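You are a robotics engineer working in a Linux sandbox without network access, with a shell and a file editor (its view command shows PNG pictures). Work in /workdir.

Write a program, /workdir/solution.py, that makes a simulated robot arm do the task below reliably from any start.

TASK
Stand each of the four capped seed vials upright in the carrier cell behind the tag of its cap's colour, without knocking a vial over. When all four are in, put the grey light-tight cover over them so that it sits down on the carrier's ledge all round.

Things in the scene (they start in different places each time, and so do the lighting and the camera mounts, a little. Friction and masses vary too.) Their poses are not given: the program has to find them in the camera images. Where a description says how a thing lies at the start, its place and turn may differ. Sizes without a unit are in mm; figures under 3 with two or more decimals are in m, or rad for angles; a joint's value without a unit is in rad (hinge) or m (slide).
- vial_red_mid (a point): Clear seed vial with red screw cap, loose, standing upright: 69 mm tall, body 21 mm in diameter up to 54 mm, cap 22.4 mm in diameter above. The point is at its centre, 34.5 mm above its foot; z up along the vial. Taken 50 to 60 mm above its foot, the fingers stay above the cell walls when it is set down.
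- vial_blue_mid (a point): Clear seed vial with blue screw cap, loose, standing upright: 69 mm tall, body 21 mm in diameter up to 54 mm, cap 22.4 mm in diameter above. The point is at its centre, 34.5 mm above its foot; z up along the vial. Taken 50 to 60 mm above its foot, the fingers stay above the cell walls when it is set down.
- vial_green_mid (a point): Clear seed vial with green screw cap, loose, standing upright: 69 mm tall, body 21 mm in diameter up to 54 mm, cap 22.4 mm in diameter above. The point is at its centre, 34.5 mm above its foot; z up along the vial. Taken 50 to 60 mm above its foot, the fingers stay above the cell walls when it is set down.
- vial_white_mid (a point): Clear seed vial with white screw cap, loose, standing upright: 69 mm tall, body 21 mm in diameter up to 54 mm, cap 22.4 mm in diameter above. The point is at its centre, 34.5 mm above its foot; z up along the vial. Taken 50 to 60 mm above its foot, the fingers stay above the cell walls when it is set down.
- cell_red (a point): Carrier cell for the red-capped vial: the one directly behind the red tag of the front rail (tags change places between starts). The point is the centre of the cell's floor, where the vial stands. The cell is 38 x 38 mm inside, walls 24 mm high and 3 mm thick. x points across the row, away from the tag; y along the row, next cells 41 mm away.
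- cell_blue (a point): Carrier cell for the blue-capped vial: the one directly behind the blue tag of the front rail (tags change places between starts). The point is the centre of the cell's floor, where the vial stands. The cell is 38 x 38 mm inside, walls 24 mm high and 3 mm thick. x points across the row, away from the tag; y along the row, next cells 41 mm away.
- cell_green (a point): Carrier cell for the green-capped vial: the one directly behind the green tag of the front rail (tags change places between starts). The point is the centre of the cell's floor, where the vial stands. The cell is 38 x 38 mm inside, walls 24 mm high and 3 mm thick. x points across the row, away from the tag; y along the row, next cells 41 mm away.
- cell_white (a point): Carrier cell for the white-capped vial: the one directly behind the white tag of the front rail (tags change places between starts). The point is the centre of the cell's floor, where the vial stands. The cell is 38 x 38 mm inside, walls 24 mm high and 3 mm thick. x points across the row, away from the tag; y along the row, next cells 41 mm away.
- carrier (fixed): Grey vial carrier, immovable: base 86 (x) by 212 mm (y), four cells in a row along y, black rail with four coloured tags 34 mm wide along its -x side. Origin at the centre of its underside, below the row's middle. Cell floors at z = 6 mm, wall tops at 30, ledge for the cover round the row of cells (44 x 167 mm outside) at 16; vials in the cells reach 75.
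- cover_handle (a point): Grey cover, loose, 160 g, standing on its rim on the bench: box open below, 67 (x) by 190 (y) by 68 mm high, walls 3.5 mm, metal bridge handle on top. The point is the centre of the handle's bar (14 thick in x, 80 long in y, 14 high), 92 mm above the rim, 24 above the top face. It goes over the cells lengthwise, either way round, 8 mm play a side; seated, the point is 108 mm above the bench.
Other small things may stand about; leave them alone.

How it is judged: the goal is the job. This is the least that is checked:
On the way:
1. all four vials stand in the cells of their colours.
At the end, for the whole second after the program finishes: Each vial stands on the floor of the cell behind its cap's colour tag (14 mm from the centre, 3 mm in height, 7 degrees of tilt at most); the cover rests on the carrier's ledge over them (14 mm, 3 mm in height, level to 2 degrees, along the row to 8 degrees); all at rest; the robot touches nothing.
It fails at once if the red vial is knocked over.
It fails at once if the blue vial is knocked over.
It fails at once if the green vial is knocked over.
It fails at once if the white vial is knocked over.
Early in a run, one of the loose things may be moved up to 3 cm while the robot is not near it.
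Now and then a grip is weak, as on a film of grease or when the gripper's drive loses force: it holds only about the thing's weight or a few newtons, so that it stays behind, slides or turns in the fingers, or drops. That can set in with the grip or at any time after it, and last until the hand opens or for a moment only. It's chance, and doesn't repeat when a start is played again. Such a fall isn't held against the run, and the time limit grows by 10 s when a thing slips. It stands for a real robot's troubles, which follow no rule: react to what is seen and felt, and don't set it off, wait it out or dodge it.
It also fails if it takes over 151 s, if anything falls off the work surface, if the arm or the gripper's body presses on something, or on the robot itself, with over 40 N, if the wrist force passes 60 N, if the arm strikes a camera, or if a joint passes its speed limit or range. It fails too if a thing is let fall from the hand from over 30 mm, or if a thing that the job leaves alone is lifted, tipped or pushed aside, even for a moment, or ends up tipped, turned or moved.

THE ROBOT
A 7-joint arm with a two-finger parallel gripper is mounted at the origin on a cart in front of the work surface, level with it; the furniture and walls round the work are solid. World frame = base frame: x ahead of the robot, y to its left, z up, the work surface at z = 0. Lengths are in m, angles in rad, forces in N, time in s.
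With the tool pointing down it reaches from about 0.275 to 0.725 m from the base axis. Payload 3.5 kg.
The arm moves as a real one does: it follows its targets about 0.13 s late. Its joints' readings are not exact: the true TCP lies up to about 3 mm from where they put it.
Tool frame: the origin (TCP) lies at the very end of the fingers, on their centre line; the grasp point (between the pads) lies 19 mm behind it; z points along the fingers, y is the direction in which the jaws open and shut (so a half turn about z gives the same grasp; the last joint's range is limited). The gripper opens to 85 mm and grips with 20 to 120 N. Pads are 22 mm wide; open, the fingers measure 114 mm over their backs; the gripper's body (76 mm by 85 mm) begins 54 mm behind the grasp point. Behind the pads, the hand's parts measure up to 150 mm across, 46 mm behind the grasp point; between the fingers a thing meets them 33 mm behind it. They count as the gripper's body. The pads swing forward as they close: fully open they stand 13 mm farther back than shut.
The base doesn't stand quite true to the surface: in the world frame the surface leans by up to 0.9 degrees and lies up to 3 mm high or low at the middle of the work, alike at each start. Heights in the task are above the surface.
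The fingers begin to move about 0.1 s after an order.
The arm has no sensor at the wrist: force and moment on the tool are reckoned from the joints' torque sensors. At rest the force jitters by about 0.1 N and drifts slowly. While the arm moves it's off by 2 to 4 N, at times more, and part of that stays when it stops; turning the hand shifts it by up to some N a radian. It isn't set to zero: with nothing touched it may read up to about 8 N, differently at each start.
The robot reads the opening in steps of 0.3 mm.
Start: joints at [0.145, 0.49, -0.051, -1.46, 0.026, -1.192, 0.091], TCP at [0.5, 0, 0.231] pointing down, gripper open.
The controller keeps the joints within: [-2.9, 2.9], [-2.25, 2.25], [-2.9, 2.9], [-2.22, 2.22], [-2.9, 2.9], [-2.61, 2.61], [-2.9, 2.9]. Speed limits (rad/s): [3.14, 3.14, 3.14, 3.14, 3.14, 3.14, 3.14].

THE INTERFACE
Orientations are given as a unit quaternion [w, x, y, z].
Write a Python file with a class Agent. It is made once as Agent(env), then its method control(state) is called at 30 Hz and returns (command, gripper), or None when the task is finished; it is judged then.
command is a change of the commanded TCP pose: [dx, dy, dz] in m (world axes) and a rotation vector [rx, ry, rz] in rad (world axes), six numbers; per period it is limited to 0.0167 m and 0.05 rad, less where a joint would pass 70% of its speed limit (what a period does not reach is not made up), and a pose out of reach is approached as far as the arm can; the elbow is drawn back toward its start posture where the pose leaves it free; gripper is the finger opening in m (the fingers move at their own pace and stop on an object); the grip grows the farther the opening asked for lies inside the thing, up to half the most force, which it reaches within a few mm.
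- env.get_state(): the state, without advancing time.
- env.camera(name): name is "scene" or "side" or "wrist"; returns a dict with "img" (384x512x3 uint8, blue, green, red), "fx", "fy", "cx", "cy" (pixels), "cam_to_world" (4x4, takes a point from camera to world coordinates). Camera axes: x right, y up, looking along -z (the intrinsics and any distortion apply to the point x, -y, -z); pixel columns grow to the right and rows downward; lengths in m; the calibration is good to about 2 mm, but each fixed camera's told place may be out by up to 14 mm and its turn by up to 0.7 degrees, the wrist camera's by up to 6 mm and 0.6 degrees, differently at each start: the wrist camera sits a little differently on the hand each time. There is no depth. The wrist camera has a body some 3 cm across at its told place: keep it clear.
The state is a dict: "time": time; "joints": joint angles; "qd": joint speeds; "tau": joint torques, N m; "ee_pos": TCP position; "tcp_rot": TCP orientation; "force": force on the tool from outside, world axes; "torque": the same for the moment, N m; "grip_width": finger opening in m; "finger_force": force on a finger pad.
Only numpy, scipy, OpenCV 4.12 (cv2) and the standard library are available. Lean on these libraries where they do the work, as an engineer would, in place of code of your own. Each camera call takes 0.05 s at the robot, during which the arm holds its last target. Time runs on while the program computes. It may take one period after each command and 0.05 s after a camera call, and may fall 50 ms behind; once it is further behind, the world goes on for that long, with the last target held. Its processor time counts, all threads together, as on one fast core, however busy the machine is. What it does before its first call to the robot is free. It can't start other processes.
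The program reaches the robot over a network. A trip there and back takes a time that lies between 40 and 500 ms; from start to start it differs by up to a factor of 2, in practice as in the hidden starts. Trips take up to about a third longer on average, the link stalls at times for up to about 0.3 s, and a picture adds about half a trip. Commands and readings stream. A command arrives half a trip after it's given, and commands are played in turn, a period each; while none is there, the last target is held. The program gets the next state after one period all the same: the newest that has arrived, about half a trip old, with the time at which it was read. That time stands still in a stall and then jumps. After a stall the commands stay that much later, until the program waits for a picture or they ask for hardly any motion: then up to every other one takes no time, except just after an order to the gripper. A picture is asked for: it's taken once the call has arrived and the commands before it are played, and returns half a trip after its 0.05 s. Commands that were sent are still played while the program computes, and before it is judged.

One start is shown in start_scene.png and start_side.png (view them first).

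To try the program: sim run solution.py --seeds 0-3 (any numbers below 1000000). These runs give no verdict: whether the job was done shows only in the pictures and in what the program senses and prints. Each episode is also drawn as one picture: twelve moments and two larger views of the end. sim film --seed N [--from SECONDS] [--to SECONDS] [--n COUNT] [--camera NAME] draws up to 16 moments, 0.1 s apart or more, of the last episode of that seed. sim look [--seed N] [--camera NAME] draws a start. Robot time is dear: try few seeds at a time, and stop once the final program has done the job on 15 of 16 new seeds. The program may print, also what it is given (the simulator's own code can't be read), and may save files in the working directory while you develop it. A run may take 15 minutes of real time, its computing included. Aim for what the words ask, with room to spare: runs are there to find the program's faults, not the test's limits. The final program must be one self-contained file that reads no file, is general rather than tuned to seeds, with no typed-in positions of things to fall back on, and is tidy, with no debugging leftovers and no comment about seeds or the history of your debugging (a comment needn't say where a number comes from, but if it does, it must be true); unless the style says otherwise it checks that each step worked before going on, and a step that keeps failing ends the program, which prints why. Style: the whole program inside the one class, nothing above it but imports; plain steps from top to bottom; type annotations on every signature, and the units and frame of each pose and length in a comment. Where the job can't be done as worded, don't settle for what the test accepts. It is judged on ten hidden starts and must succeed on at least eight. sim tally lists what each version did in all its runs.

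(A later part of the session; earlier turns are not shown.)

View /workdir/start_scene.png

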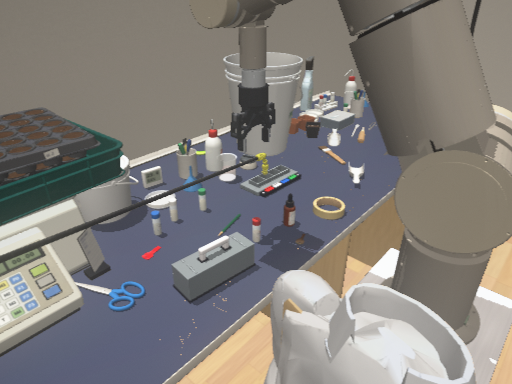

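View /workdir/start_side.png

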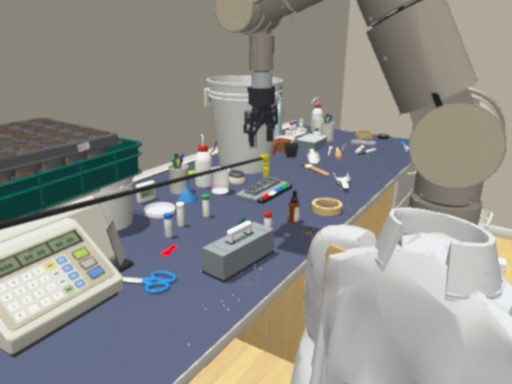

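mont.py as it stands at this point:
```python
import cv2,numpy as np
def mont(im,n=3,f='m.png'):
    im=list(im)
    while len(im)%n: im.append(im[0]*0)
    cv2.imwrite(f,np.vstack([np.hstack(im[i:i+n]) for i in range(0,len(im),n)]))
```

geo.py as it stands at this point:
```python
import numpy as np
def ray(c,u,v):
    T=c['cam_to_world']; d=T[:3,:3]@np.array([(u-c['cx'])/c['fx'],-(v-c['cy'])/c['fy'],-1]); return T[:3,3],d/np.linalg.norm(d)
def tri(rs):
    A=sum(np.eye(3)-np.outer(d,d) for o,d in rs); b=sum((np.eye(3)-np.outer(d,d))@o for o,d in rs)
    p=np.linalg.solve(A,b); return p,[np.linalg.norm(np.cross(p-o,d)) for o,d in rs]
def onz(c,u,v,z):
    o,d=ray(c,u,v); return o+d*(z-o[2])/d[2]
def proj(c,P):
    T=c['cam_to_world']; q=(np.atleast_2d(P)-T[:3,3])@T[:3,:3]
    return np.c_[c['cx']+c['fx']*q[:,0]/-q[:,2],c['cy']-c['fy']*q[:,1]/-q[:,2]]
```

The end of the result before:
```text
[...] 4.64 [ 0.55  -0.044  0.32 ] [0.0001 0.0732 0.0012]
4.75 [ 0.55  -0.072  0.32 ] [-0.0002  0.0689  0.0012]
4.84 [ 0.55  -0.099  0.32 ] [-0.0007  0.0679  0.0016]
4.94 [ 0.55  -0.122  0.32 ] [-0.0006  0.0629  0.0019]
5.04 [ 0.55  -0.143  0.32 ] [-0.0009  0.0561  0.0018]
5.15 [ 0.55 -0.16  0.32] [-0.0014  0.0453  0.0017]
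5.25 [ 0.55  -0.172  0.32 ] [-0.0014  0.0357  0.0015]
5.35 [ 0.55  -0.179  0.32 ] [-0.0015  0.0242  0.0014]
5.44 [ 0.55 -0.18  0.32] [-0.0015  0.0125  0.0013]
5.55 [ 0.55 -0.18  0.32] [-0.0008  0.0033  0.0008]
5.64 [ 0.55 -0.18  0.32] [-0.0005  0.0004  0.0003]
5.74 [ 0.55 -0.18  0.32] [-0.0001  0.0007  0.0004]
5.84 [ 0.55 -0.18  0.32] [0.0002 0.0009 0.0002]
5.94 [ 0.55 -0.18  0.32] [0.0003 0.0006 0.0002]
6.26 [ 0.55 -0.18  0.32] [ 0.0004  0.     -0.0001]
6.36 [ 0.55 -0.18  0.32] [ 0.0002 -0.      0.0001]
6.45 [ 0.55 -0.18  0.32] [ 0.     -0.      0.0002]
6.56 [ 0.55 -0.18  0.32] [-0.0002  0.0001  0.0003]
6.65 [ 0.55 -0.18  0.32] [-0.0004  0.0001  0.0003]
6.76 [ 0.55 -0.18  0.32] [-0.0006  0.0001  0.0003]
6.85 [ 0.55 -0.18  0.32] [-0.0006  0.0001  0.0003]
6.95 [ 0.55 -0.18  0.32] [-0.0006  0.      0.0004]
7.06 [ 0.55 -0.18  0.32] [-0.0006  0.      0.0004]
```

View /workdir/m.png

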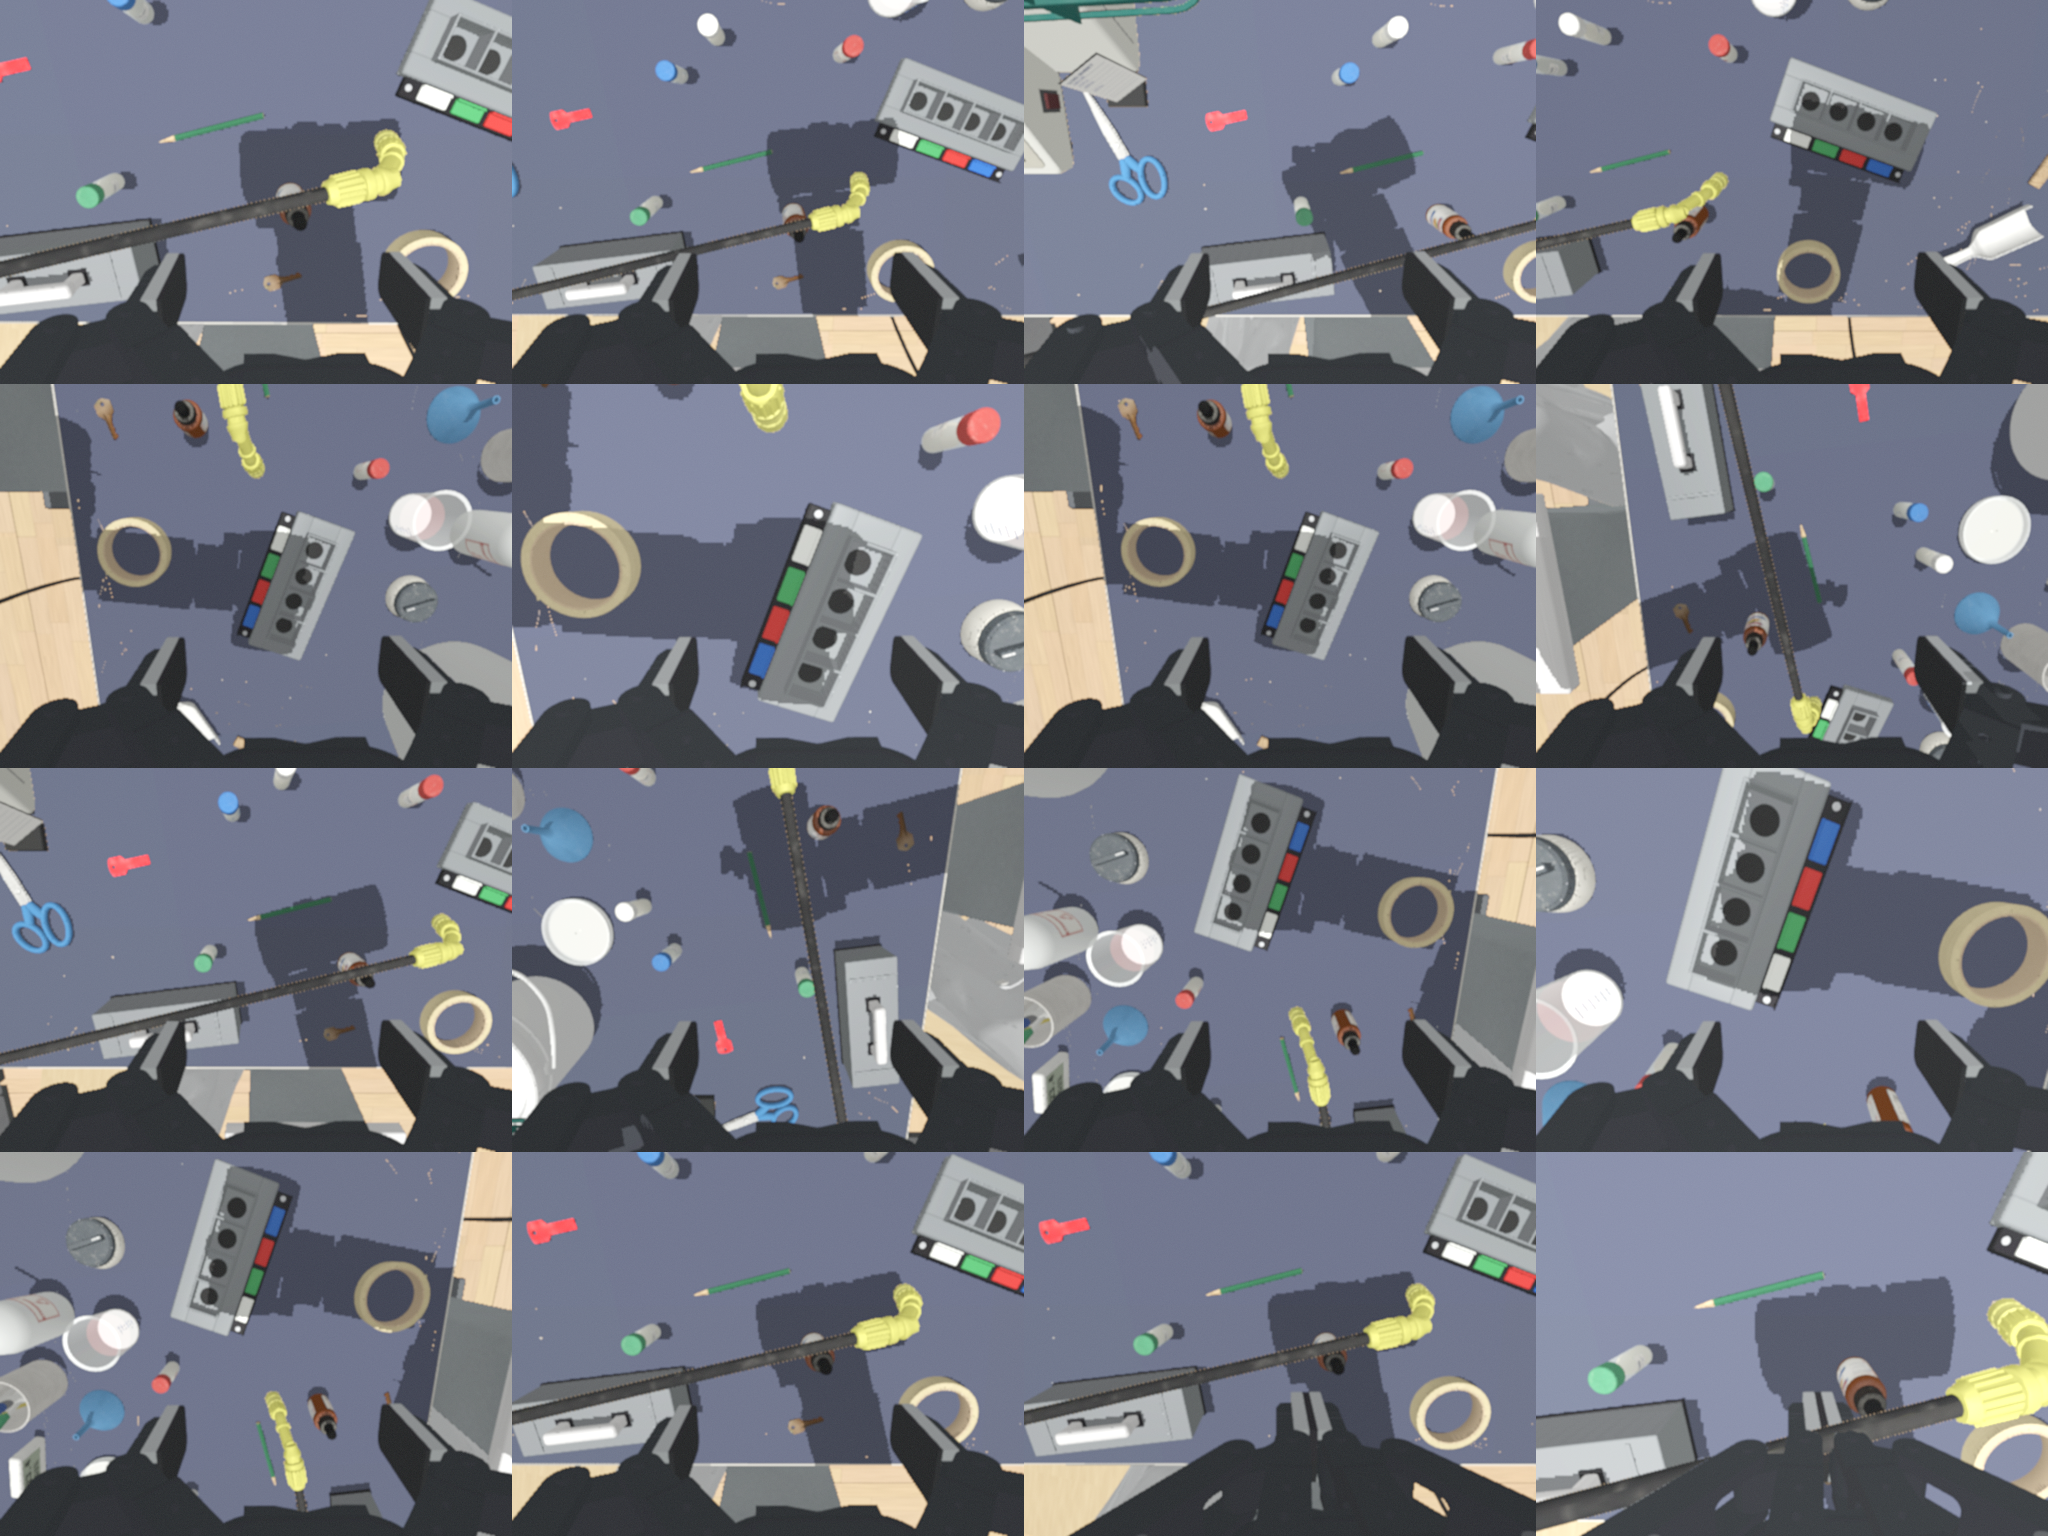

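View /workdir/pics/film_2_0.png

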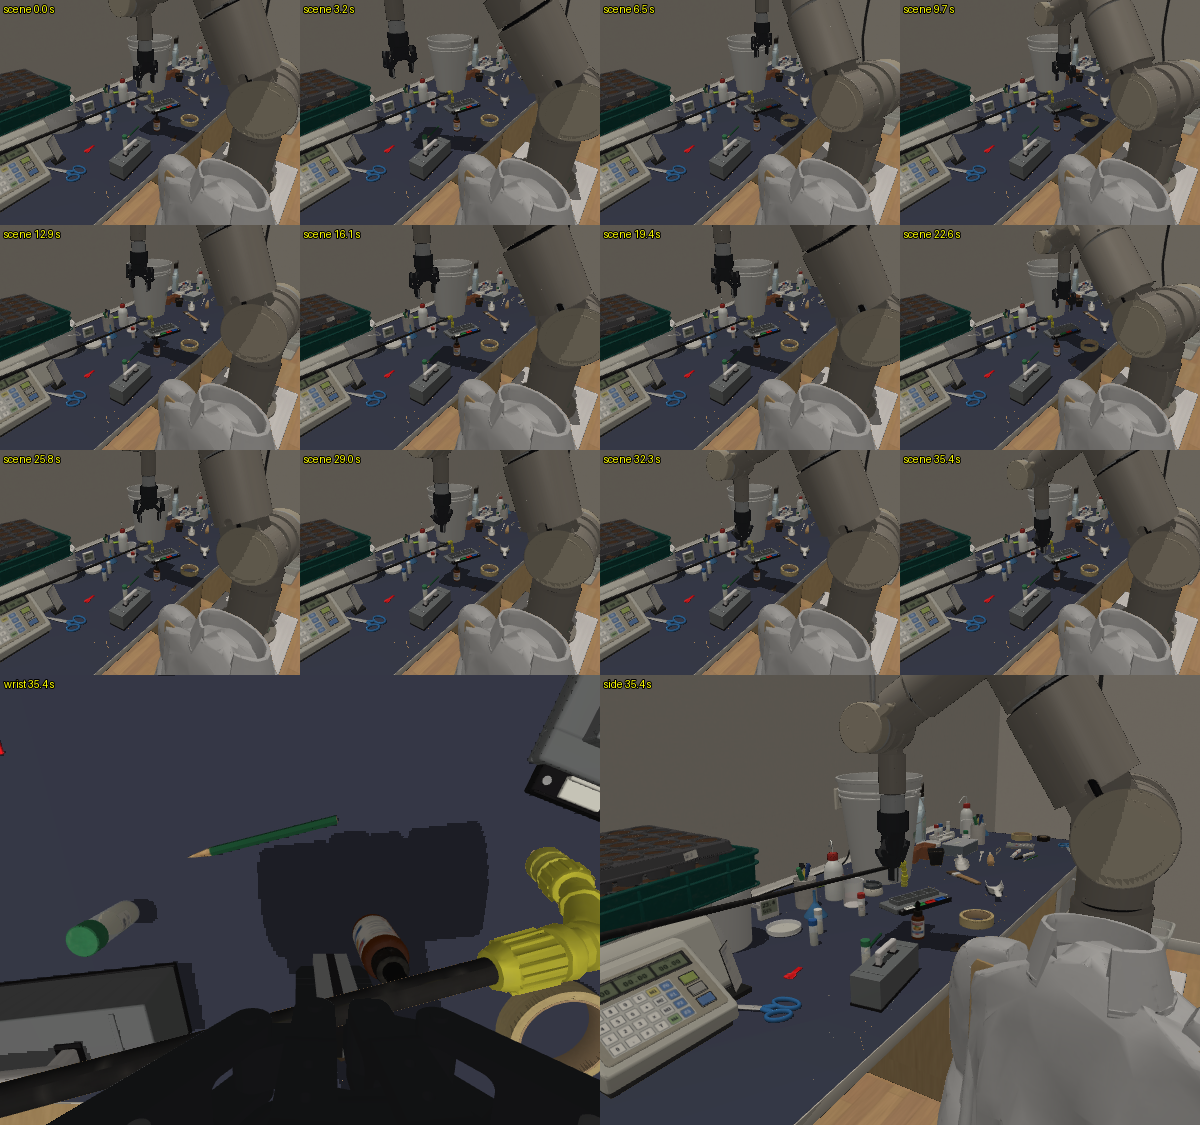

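```bash
cd /workdir; python3 -c "
import pickle,numpy as np,cv2
from mont import *
p,l=pickle.load(open('d/s0.pkl','rb'))
z=lambda i,x,y:cv2.resize(p[i]['img'][y:y+256,x:x+256],None,fx=3,fy=3,interpolation=cv2.INTER_CUBIC)
mont([z(5,190,100),z(11,130,0),z(7,60,0),z(1,120,0)],2)
"
cat > ba0.py <<'E'
import pickle,numpy as np,cv2
from geo import *
from scipy.optimize import least_squares
from scipy.spatial.transform import Rotation as R
p,l=pickle.load(open('d/s0.pkl','rb'))
def blob(c,u,v,thr=.5):
    im=c['img'].astype(np.float32); u=int(round(u));v=int(round(v))
    if not(8<u<504 and 8<v<330): return
    col=im[v,u]; m=(np.linalg.norm(im-col,axis=2)<thr*np.linalg.norm(col-40)).astype(np.uint8)
    n,lab,s,ce=cv2.connectedComponentsWithStats(m,connectivity=4); k=lab[v,u]
    if s[k,4]<1500 and s[k,0]>0 and s[k,1]>0 and s[k,0]+s[k,2]<512: return ce[k]
pts={'tg':(5,281,202,.01),'tr':(5,264,241,.01),'tb':(5,249,278,.01),'d1':(5,306,130,.01),'d2':(5,240,302,.01),'cr':(1,338,48,.0615),'cb':(1,155,71,.0615),'cg':(1,128,215,.0615)}
X={k:onz(p[i],u,v,z) for k,(i,u,v,z) in pts.items()}
obs=[]
for j,(k,P) in enumerate(X.items()):
    for i,c in enumerate(p):
        uv=proj(c,P)[0]
        im=c['img'].astype(int)
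        if not(10<uv[0]<502 and 10<uv[1]<320): continue
        u,v=uv.astype(int); w=im[v-6:v+7,u-6:u+7]
        ch={'g':1,'r':2,'b':0}.get(k[1])
        sc=w.sum(2) if ch is None else 2*w[...,ch]-w.sum(2)+w[...,ch]
        if ch is None: b=np.unravel_index(cv2.GaussianBlur(sc.astype(np.float32),(0,0),1).argmax(),sc.shape); q=blob(c,u-6+b[1],v-6+b[0])
        else:
            o=[a for a in range(3) if a!=ch]; s=(im[...,ch]-im[...,o].max(2))/(im[...,ch]+10.)
            m=(s>.27).astype(np.uint8); n,lab,st,ce=cv2.connectedComponentsWithStats(m); kk=lab[v,u]; q=ce[kk] if kk and st[kk,4]<2000 else None
        if q is not None and np.linalg.norm(q-uv)<12: obs.append((j,i,q))
def res(x,full=0):
    D=np.eye(4);D[:3,3]=x[:3];D[:3,:3]=R.from_rotvec(x[3:6]).as_matrix();P=x[8:].reshape(-1,3);r=[]
    for j,i,q in obs:
        c=dict(p[i]);c['cam_to_world']=c['cam_to_world']@D;uv=proj(c,P[j])[0];cc=np.array([c['cx'],c['cy']]);n=(uv-cc)/c['fx']
        r+=list(cc+(uv-cc)*(1+x[6]*(n@n)+x[7])-q)
    return np.r_[r,x[:3]/.003*.5,x[3:6]/.006*.5,x[6]/K,x[7]/K]
for K in (1e-6,1):
    s=least_squares(res,np.r_[np.zeros(8),np.ravel(list(X.values()))],loss='soft_l1',f_scale=.5,x_scale=.001)
    print(s.cost,s.x[:8].round(4),np.median(abs(s.fun)));print(dict(zip(X,s.x[8:].reshape(-1,3).round(4).tolist())))
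r=s.fun[:-8].reshape(-1,2)
for i in range(len(p)): print(i,[(list(X)[j],r[n].round(1).tolist()) for n,(j,ii,q) in enumerate(obs) if ii==i])
np.save('d/x0.npy',s.x)
E
python3 ba0.py
```

View /workdir/m.png

```text
25.283654557216465 [-0.0023  0.0043  0.0007 -0.0003 -0.0096  0.0087 -0.     -0.    ] 0.16799645080816106
{'tg': [0.5615, -0.2167, 0.0159], 'tr': [0.5483, -0.2555, 0.015], 'tb': [0.5349, -0.294, 0.0161], 'd1': [0.5844, -0.1515, 0.0094], 'd2': [0.5255, -0.3226, 0.0137], 'cr': [0.684, -0.0858, 0.0627], 'cb': [0.6662, 0.1391, 0.0105], 'cg': [0.4012, 0.2036, 0.0767]}
24.610761943796486 [-0.0014  0.0028  0.0006 -0.0004 -0.0074  0.0072 -0.0173 -0.0102] 0.14381472996662836
{'tg': [0.5614, -0.2166, 0.0222], 'tr': [0.5482, -0.2551, 0.0215], 'tb': [0.5347, -0.294, 0.0213], 'd1': [0.5842, -0.1519, 0.0152], 'd2': [0.5252, -0.3239, 0.0166], 'cr': [0.6839, -0.0862, 0.069], 'cb': [0.6856, 0.1502, 0.1113], 'cg': [0.3051, 0.2275, 0.0904]}
0 [('d1', [0.2, -0.1])]
1 [('tr', [0.1, 0.1]), ('cr', [-0.1, -0.2])]
2 []
3 [('tr', [0.1, -0.1]), ('tb', [0.1, -0.1]), ('cr', [-0.3, -0.0])]
4 [('tg', [0.1, -0.0]), ('tr', [0.2, -0.2]), ('tb', [0.0, -0.1]), ('d1', [-0.6, 0.5]), ('d2', [0.0, 0.0])]
5 [('tg', [0.2, -0.0]), ('tr', [0.2, 0.1]), ('tb', [-0.0, 0.1]), ('d1', [-0.6, 0.1]), ('d2', [0.0, 0.0])]
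6 [('tg', [0.1, -0.0]), ('tr', [0.0, -0.1]), ('tb', [-0.0, -0.2]), ('d1', [-0.7, 0.5]), ('d2', [-0.0, -0.0])]
7 [('d1', [-0.6, -0.3]), ('cr', [2.0, 0.0])]
8 [('d1', [-0.2, 0.5]), ('cr', [0.1, 0.4])]
9 []
10 [('tg', [0.2, 0.0]), ('tr', [0.3, 0.0]), ('d1', [-5.8, 16.5]), ('cr', [0.2, -0.2])]
11 []
12 [('tg', [0.2, -0.1]), ('tr', [0.2, -0.1]), ('d1', [-5.9, 16.5]), ('cr', [0.1, -0.2])]
13 [('d1', [0.6, -0.3])]
14 [('d1', [0.4, -0.1])]
15 [('d1', [-0.6, -0.4])]
```

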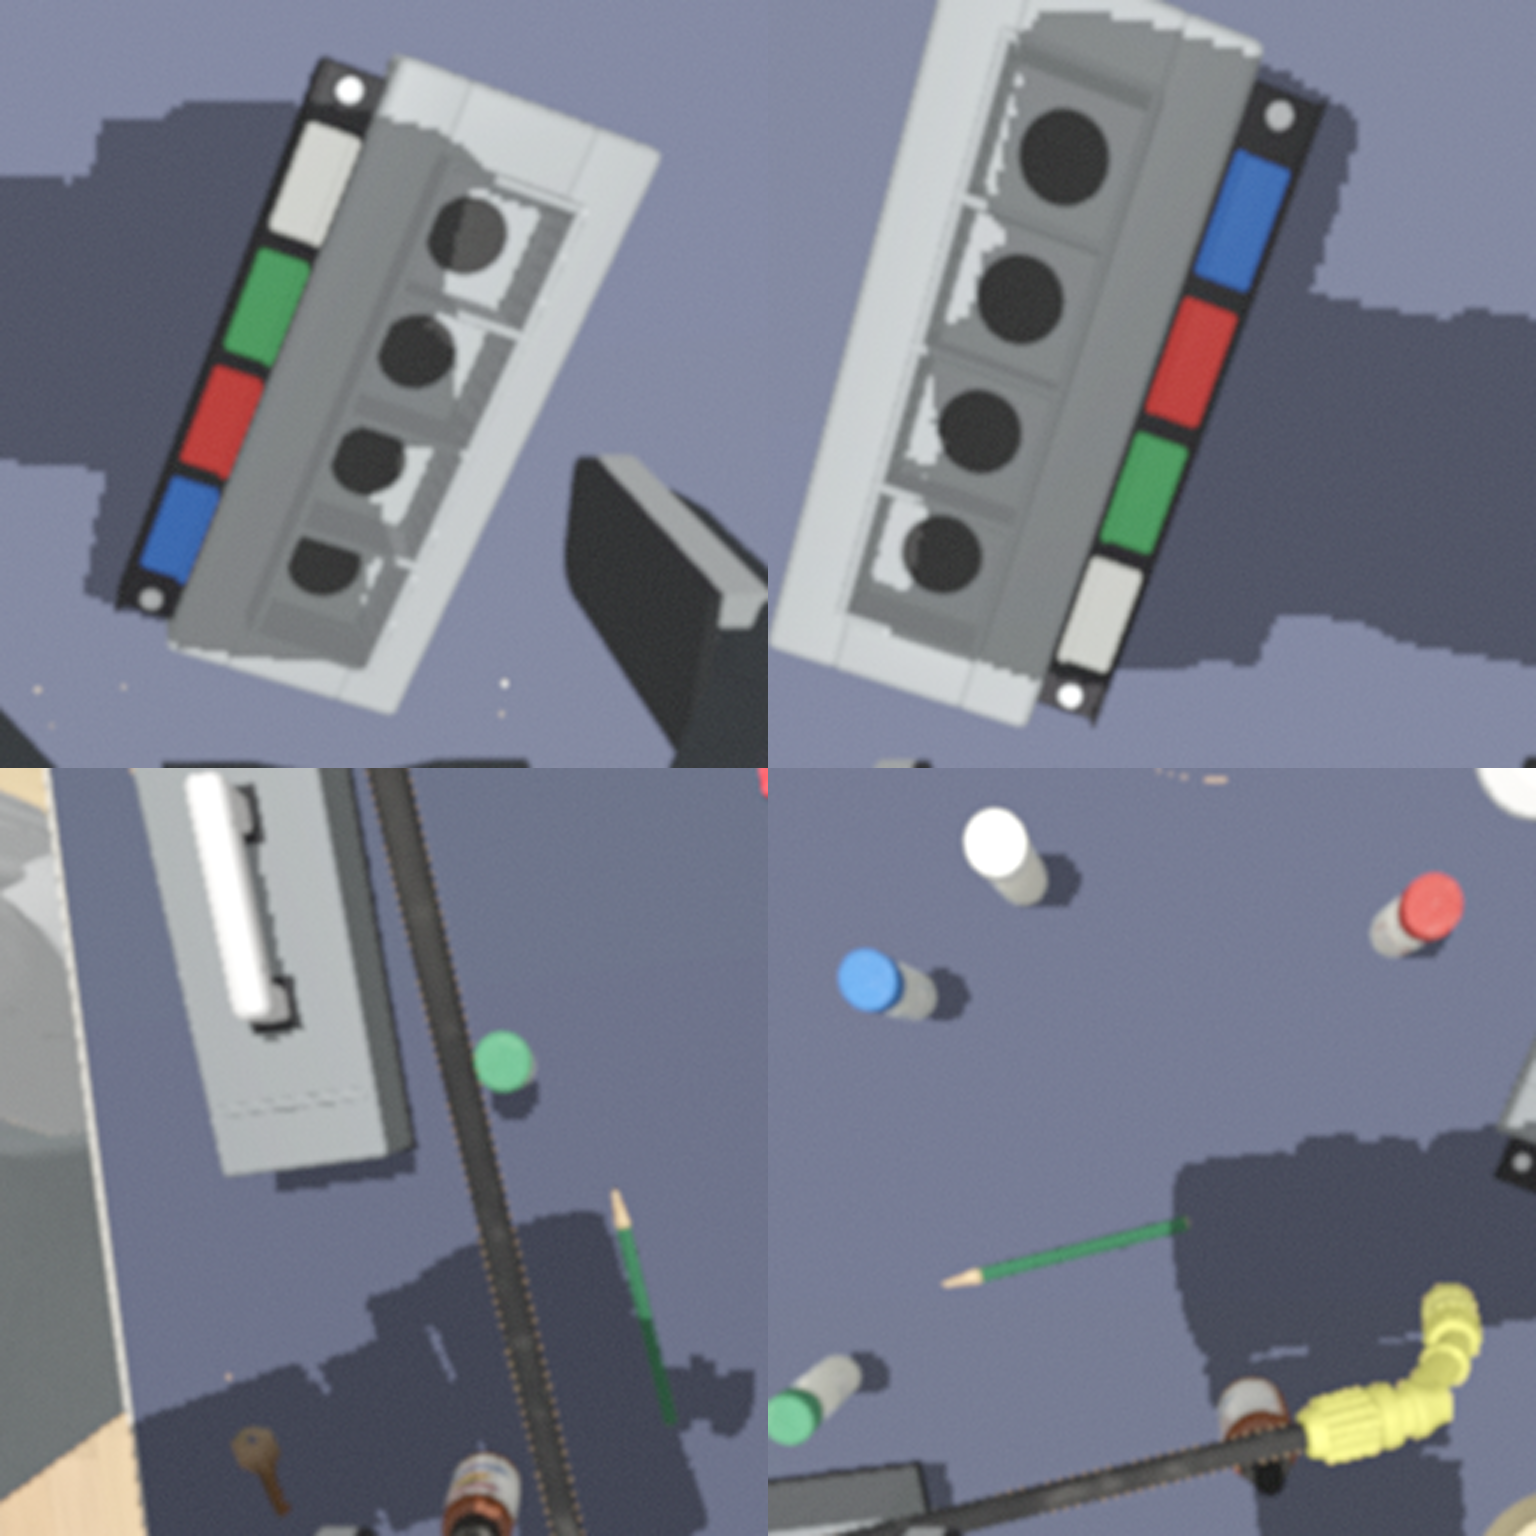

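```bash
cd /workdir; cat > ba1.py <<'E'
import pickle,numpy as np,cv2,sys
from geo import *
from mont import *
from scipy.optimize import least_squares
from scipy.spatial.transform import Rotation as R
p,l=pickle.load(open('d/s0.pkl','rb'))
V=[1,3,4,5,6,8,10,11,12,0,13]
def model(g,cam):
    tx,hw,hl,tz,rd=g; P=[];N=[];K=[]
    for y in (np.arange(4)-1.5)*.041:
        for s in np.linspace(-.8,.8,6):
            P+=[[tx-hw,y+s*hl,tz],[tx+hw,y+s*hl,tz]];N+=[[-1,0,0],[1,0,0]];K+=[0,1]
        for s in (-.5,0,.4):
            P+=[[tx+s*hw,y-hl,tz],[tx+s*hw,y+hl,tz]];N+=[[0,-1,0],[0,1,0]];K+=[0,0]
        for a in np.arange(16)*np.pi/8:
            P+=[[rd*np.cos(a),y+rd*np.sin(a),.006]];N+=[[-np.cos(a),-np.sin(a),0]];K+=[2]
    return np.array(P),np.array(N,float),np.array(K)
def pr(x,c,P):
    D=np.eye(4);D[:3,3]=x[:3];D[:3,:3]=R.from_rotvec(x[3:6]).as_matrix();c=dict(c);c['cam_to_world']=c['cam_to_world']@D
    uv=proj(c,R.from_rotvec(x[11:14]).apply(P)+x[8:11]);cc=np.array([c['cx'],c['cy']]);n=(uv-cc)/c['fx']
    return cc+(uv-cc)*(1+x[6]*(n*n).sum(1,keepdims=True)+x[7])
yaw=np.arctan2(.5349-.5615,.294-.2167)
ct=np.array([.5549,-.2361])+.052*np.array([np.cos(yaw),np.sin(yaw)])
x0=np.r_[-0.0023,0.0043,0.0007,-0.0003,-0.0096,0.0087,0,0,ct,0.003,0,0,yaw,-.052,.007,.017,.012,.012]
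for KK in ((1e-6,1e-6),(1,1e-6),(1,1)):
  x=x0.copy()
  for reach in (4,3,2,2):
    obs=[]
    P,N,K=model(x[14:],None)
    for i in V:
        c=p[i];uv=pr(x,c,P);t=pr(x,c,P+1e-4*np.cross([0,0,1],N))-uv;n=np.c_[-t[:,1],t[:,0]];n/=np.linalg.norm(n,axis=1,keepdims=True)
        n*=np.sign(((pr(x,c,P+1e-4*N)-uv)*n).sum(1,keepdims=True))
        s=np.arange(-reach-1,reach+1.01,.25);m=(uv[:,None]+s[None,:,None]*n[:,None]).astype(np.float32)
        f=cv2.remap(c['img'].max(2).astype(np.float32),m,None,cv2.INTER_CUBIC)
        g=f[:,:-8]-f[:,8:];b=g.argmax(1)
        cam=R.from_rotvec(x[11:14]).inv().apply(c['cam_to_world'][:3,3]-x[8:11])
        top=P+(cam-P)*((.03-P[:,2])/(cam[2]-P[:,2]))[:,None];yc=(np.round(P[:,1]/.041-.5)+.5)*.041
        vis=np.where(K==2,(abs(top[:,0])<.018)&(abs(top[:,1]-yc)<.018),(K==0)|(cam[0]<-.04))
        ok=vis&(g.max(1)>20)&(b>0)&(b<g.shape[1]-1)&(uv[:,0]>6)&(uv[:,0]<506)&(uv[:,1]>6)&(uv[:,1]<300)
        obs.append((c,ok,(uv+s[b+4,None]*n)[ok],n[ok]))
    def res(x):
        P,N,K=model(x[14:],None)
        return np.concatenate([((pr(x,c,P[ok])-q)*n).sum(1) for c,ok,q,n in obs]+[x[:3]/.003,x[3:6]/.006,x[6:8]/KK])
    r=least_squares(res,x,loss='soft_l1',f_scale=.3,x_scale=.001);x=r.x
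  np.set_printoptions(suppress=True,precision=4)
  print(r.cost,len(r.fun),np.median(abs(r.fun)),'\nmount',x[:6],'lens',x[6:8],'pose',x[8:14],'geom',x[14:])
  print([(ok.sum(),np.round(np.median(abs(((pr(x,c,model(x[14:],None)[0][ok])-q)*n).sum(1))),2)) for c,ok,q,n in obs])
im=[]
for i in (5,11,3,1):
    I=cv2.resize(p[i]['img'],None,fx=2,fy=2)
    for q in pr(x,p[i],P): cv2.circle(I,tuple(np.round(q*2+.5).astype(int)),1,(0,255,255),-1)
    im.append(I)
mont(im,2)
E
python3 ba1.py
```

View /workdir/m.png

```text
49.153872097634036 1128 0.25145659661148234 
mount [-0.0029  0.0046  0.0002  0.0009 -0.0109  0.0065] lens [-0. -0.] pose [ 0.6052 -0.2542 -0.0011 -0.0139 -0.0302 -0.3319] geom [-0.0528  0.0086  0.0181  0.0151  0.0123]
[(np.int64(112), np.float64(0.25)), (np.int64(109), np.float64(0.24)), (np.int64(132), np.float64(0.25)), (np.int64(124), np.float64(0.26)), (np.int64(132), np.float64(0.25)), (np.int64(46), np.float64(0.25)), (np.int64(112), np.float64(0.25)), (np.int64(111), np.float64(0.26)), (np.int64(112), np.float64(0.25)), (np.int64(62), np.float64(0.25)), (np.int64(68), np.float64(0.25))]
48.430413532881786 1120 0.250118363366 
mount [-0.0028  0.0044  0.0003  0.001  -0.0107  0.0063] lens [-0.0014 -0.    ] pose [ 0.6052 -0.2542 -0.0008 -0.0138 -0.0327 -0.332 ] geom [-0.0528  0.0086  0.018   0.0151  0.0123]
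[(np.int64(112), np.float64(0.24)), (np.int64(109), np.float64(0.23)), (np.int64(132), np.float64(0.25)), (np.int64(116), np.float64(0.28)), (np.int64(132), np.float64(0.25)), (np.int64(46), np.float64(0.24)), (np.int64(112), np.float64(0.26)), (np.int64(111), np.float64(0.28)), (np.int64(112), np.float64(0.25)), (np.int64(62), np.float64(0.27)), (np.int64(68), np.float64(0.25))]
47.237719406965084 1120 0.24737362154049408 
mount [-0.0025  0.0042  0.0003  0.0002 -0.0099  0.0063] lens [-0.0014 -0.0061] pose [ 0.6052 -0.2542  0.0014 -0.0153 -0.026  -0.3322] geom [-0.0529  0.0086  0.018   0.0149  0.0123]
[(np.int64(112), np.float64(0.23)), (np.int64(109), np.float64(0.24)), (np.int64(132), np.float64(0.24)), (np.int64(116), np.float64(0.28)), (np.int64(132), np.float64(0.24)), (np.int64(46), np.float64(0.25)), (np.int64(112), np.float64(0.25)), (np.int64(111), np.float64(0.45)), (np.int64(112), np.float64(0.25)), (np.int64(62), np.float64(0.25)), (np.int64(68), np.float64(0.26))]
```

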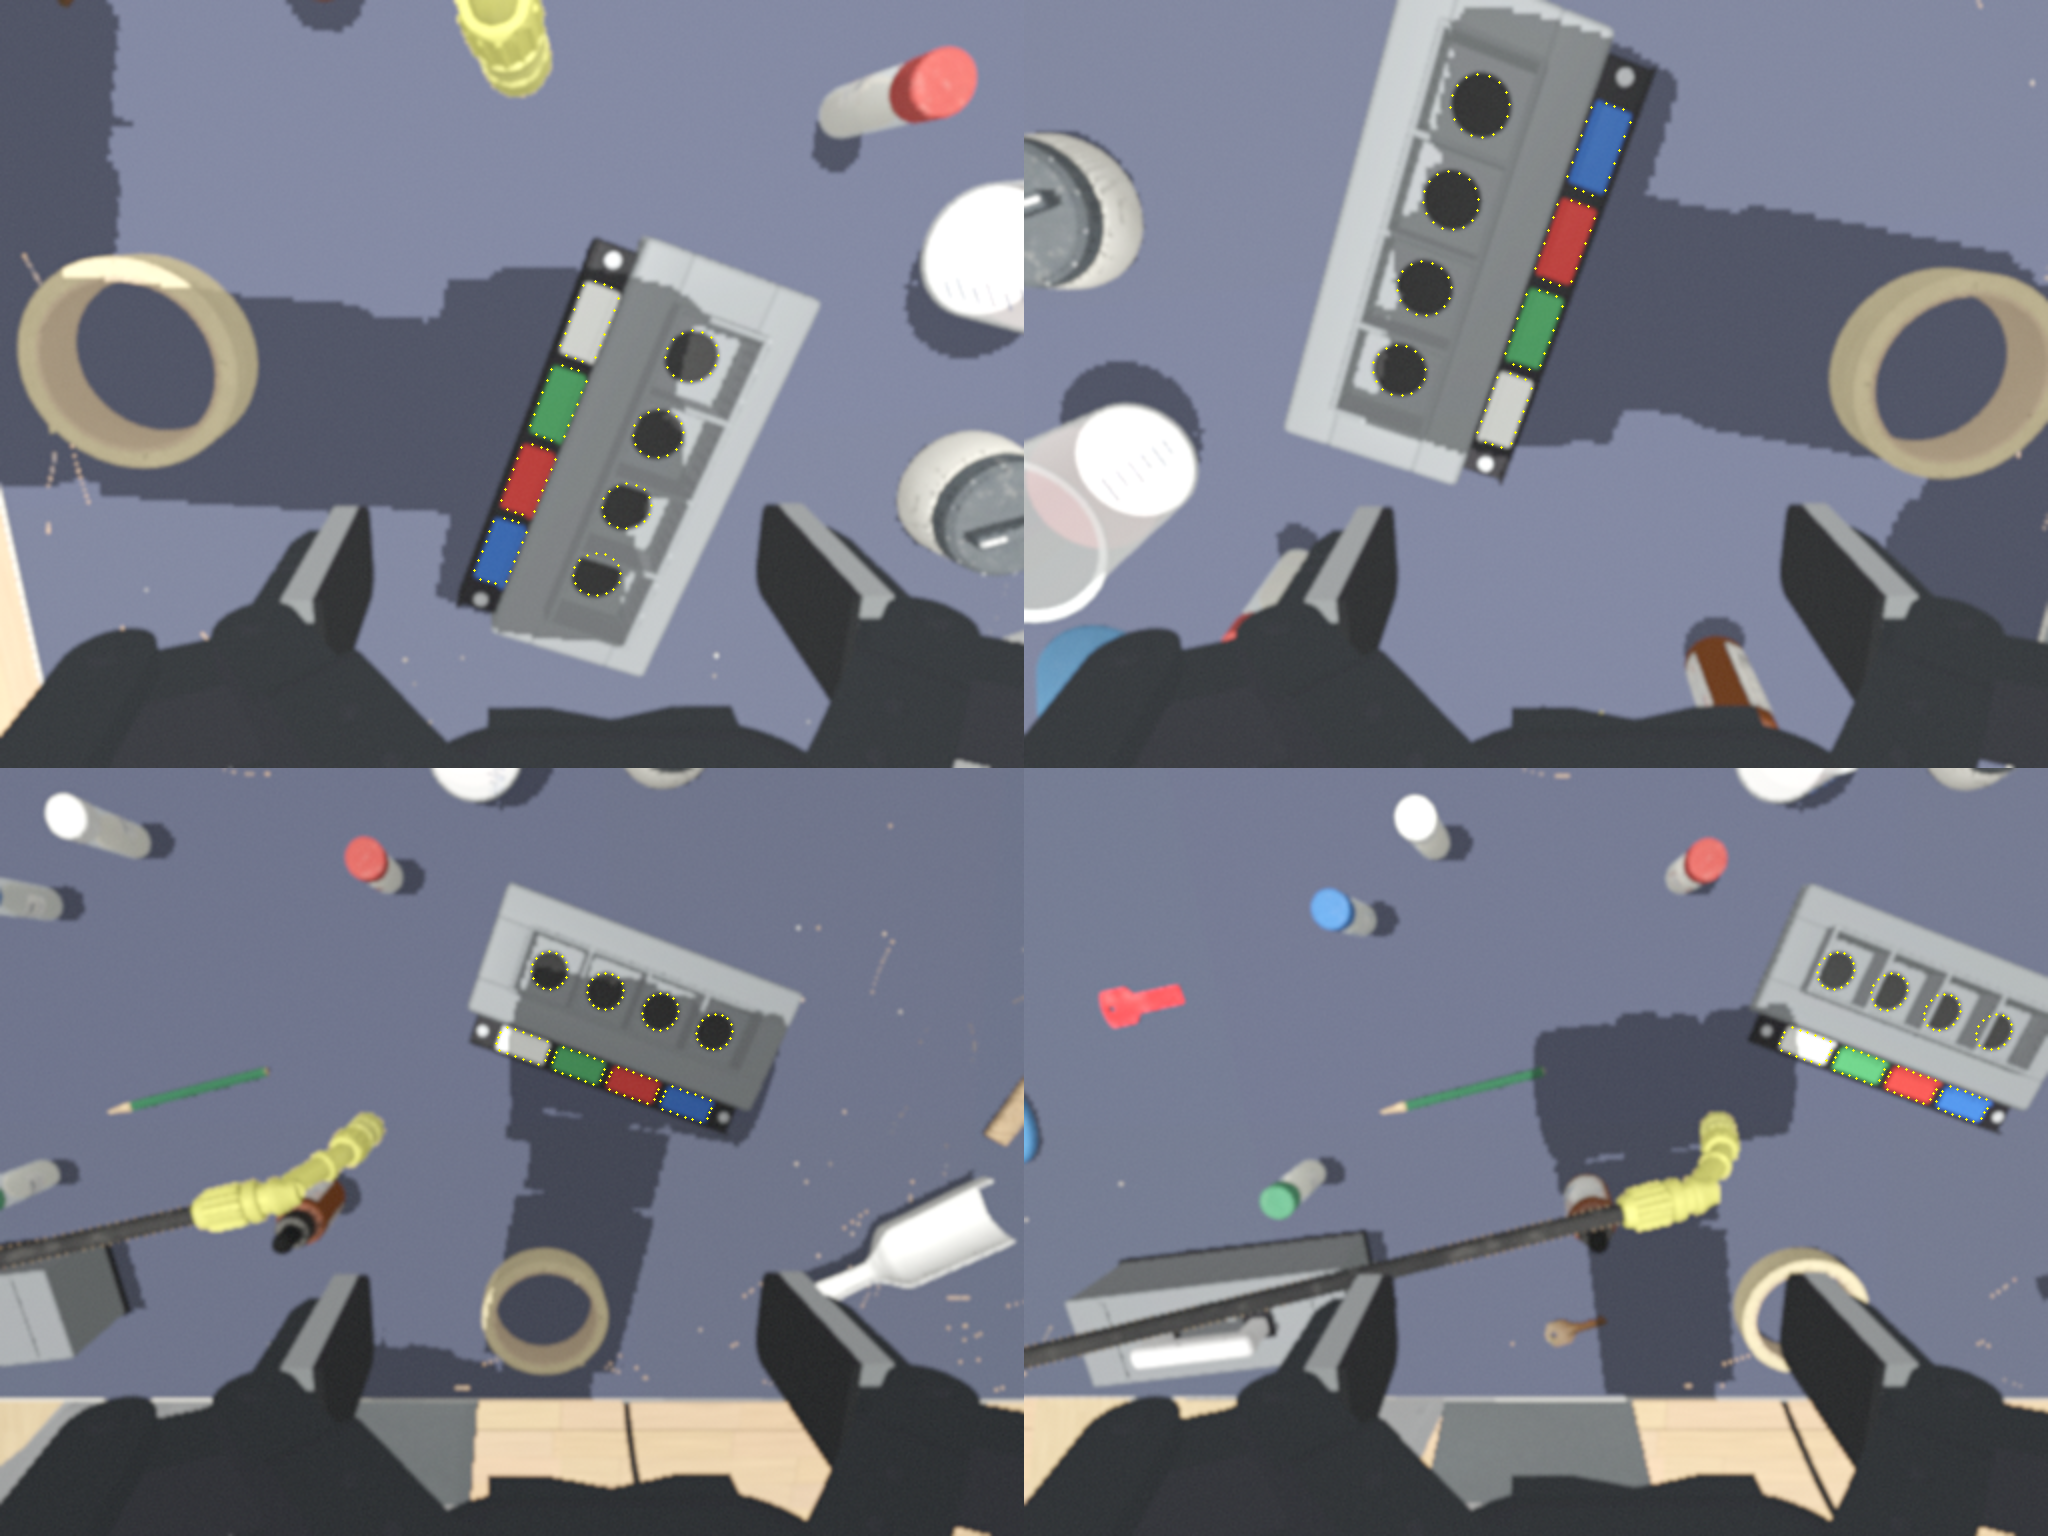

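```bash
cd /workdir; for s in $(seq 3 22); do sim look --seed $s --camera wrist >/dev/null; done; ls pics | tail -3; python3 -c "
import cv2,numpy as np,pickle
from mont import *
from geo import *
im=[cv2.imread(f'pics/look_{i}.png') for i in range(23,43)]
mont(im,4)
for i in im: 
    h=cv2.cvtColor(i[:240],cv2.COLOR_BGR2HSV).reshape(-1,3); print(np.median(i[:240].reshape(-1,3),axis=0),np.median(h,axis=0))
p,l=pickle.load(open('d/s0.pkl','rb'))
print(tri([ray(p[0],299,222),ray(p[4],186,411-384),ray(p[9],828-512,816-768),ray(p[7],1752-1536,648-384)]))
"
```

View /workdir/m.png

```text
look_7.png
look_8.png
look_9.png
[161. 139. 134.] [113.  43. 161.]
[172. 148. 142.] [114.  46. 173.]
[153. 134. 129.] [113.  41. 154.]
[157. 133. 126.] [113.  50. 157.]
[172. 148. 141.] [113.  46. 172.]
[142. 125. 123.] [117.  34. 142.]
[149. 128. 122.] [113.  46. 150.]
[144. 126. 122.] [113.  39. 144.]
[143. 121. 117.] [115.  47. 143.]
[171. 146. 138.] [113.  49. 171.]
[161. 139. 131.] [112.  48. 161.]
[142. 123. 118.] [114.  43. 143.]
[153. 130. 124.] [114.  49. 154.]
[149. 129. 122.] [112.  46. 149.]
[159. 142. 138.] [114.  34. 159.]
[144. 126. 121.] [114.  41. 144.]
[171. 149. 142.] [113.  44. 171.]
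[151. 130. 125.] [114.  45. 152.]
[156. 133. 127.] [114.  47. 157.]
[163. 141. 136.] [114.  43. 163.]
(array([ 0.46133137, -0.03032012,  0.08752489]), [np.float64(0.005886346468025103), np.float64(0.007046895692800749), np.float64(0.007573454277156601), np.float64(0.003765675949117496)])
```

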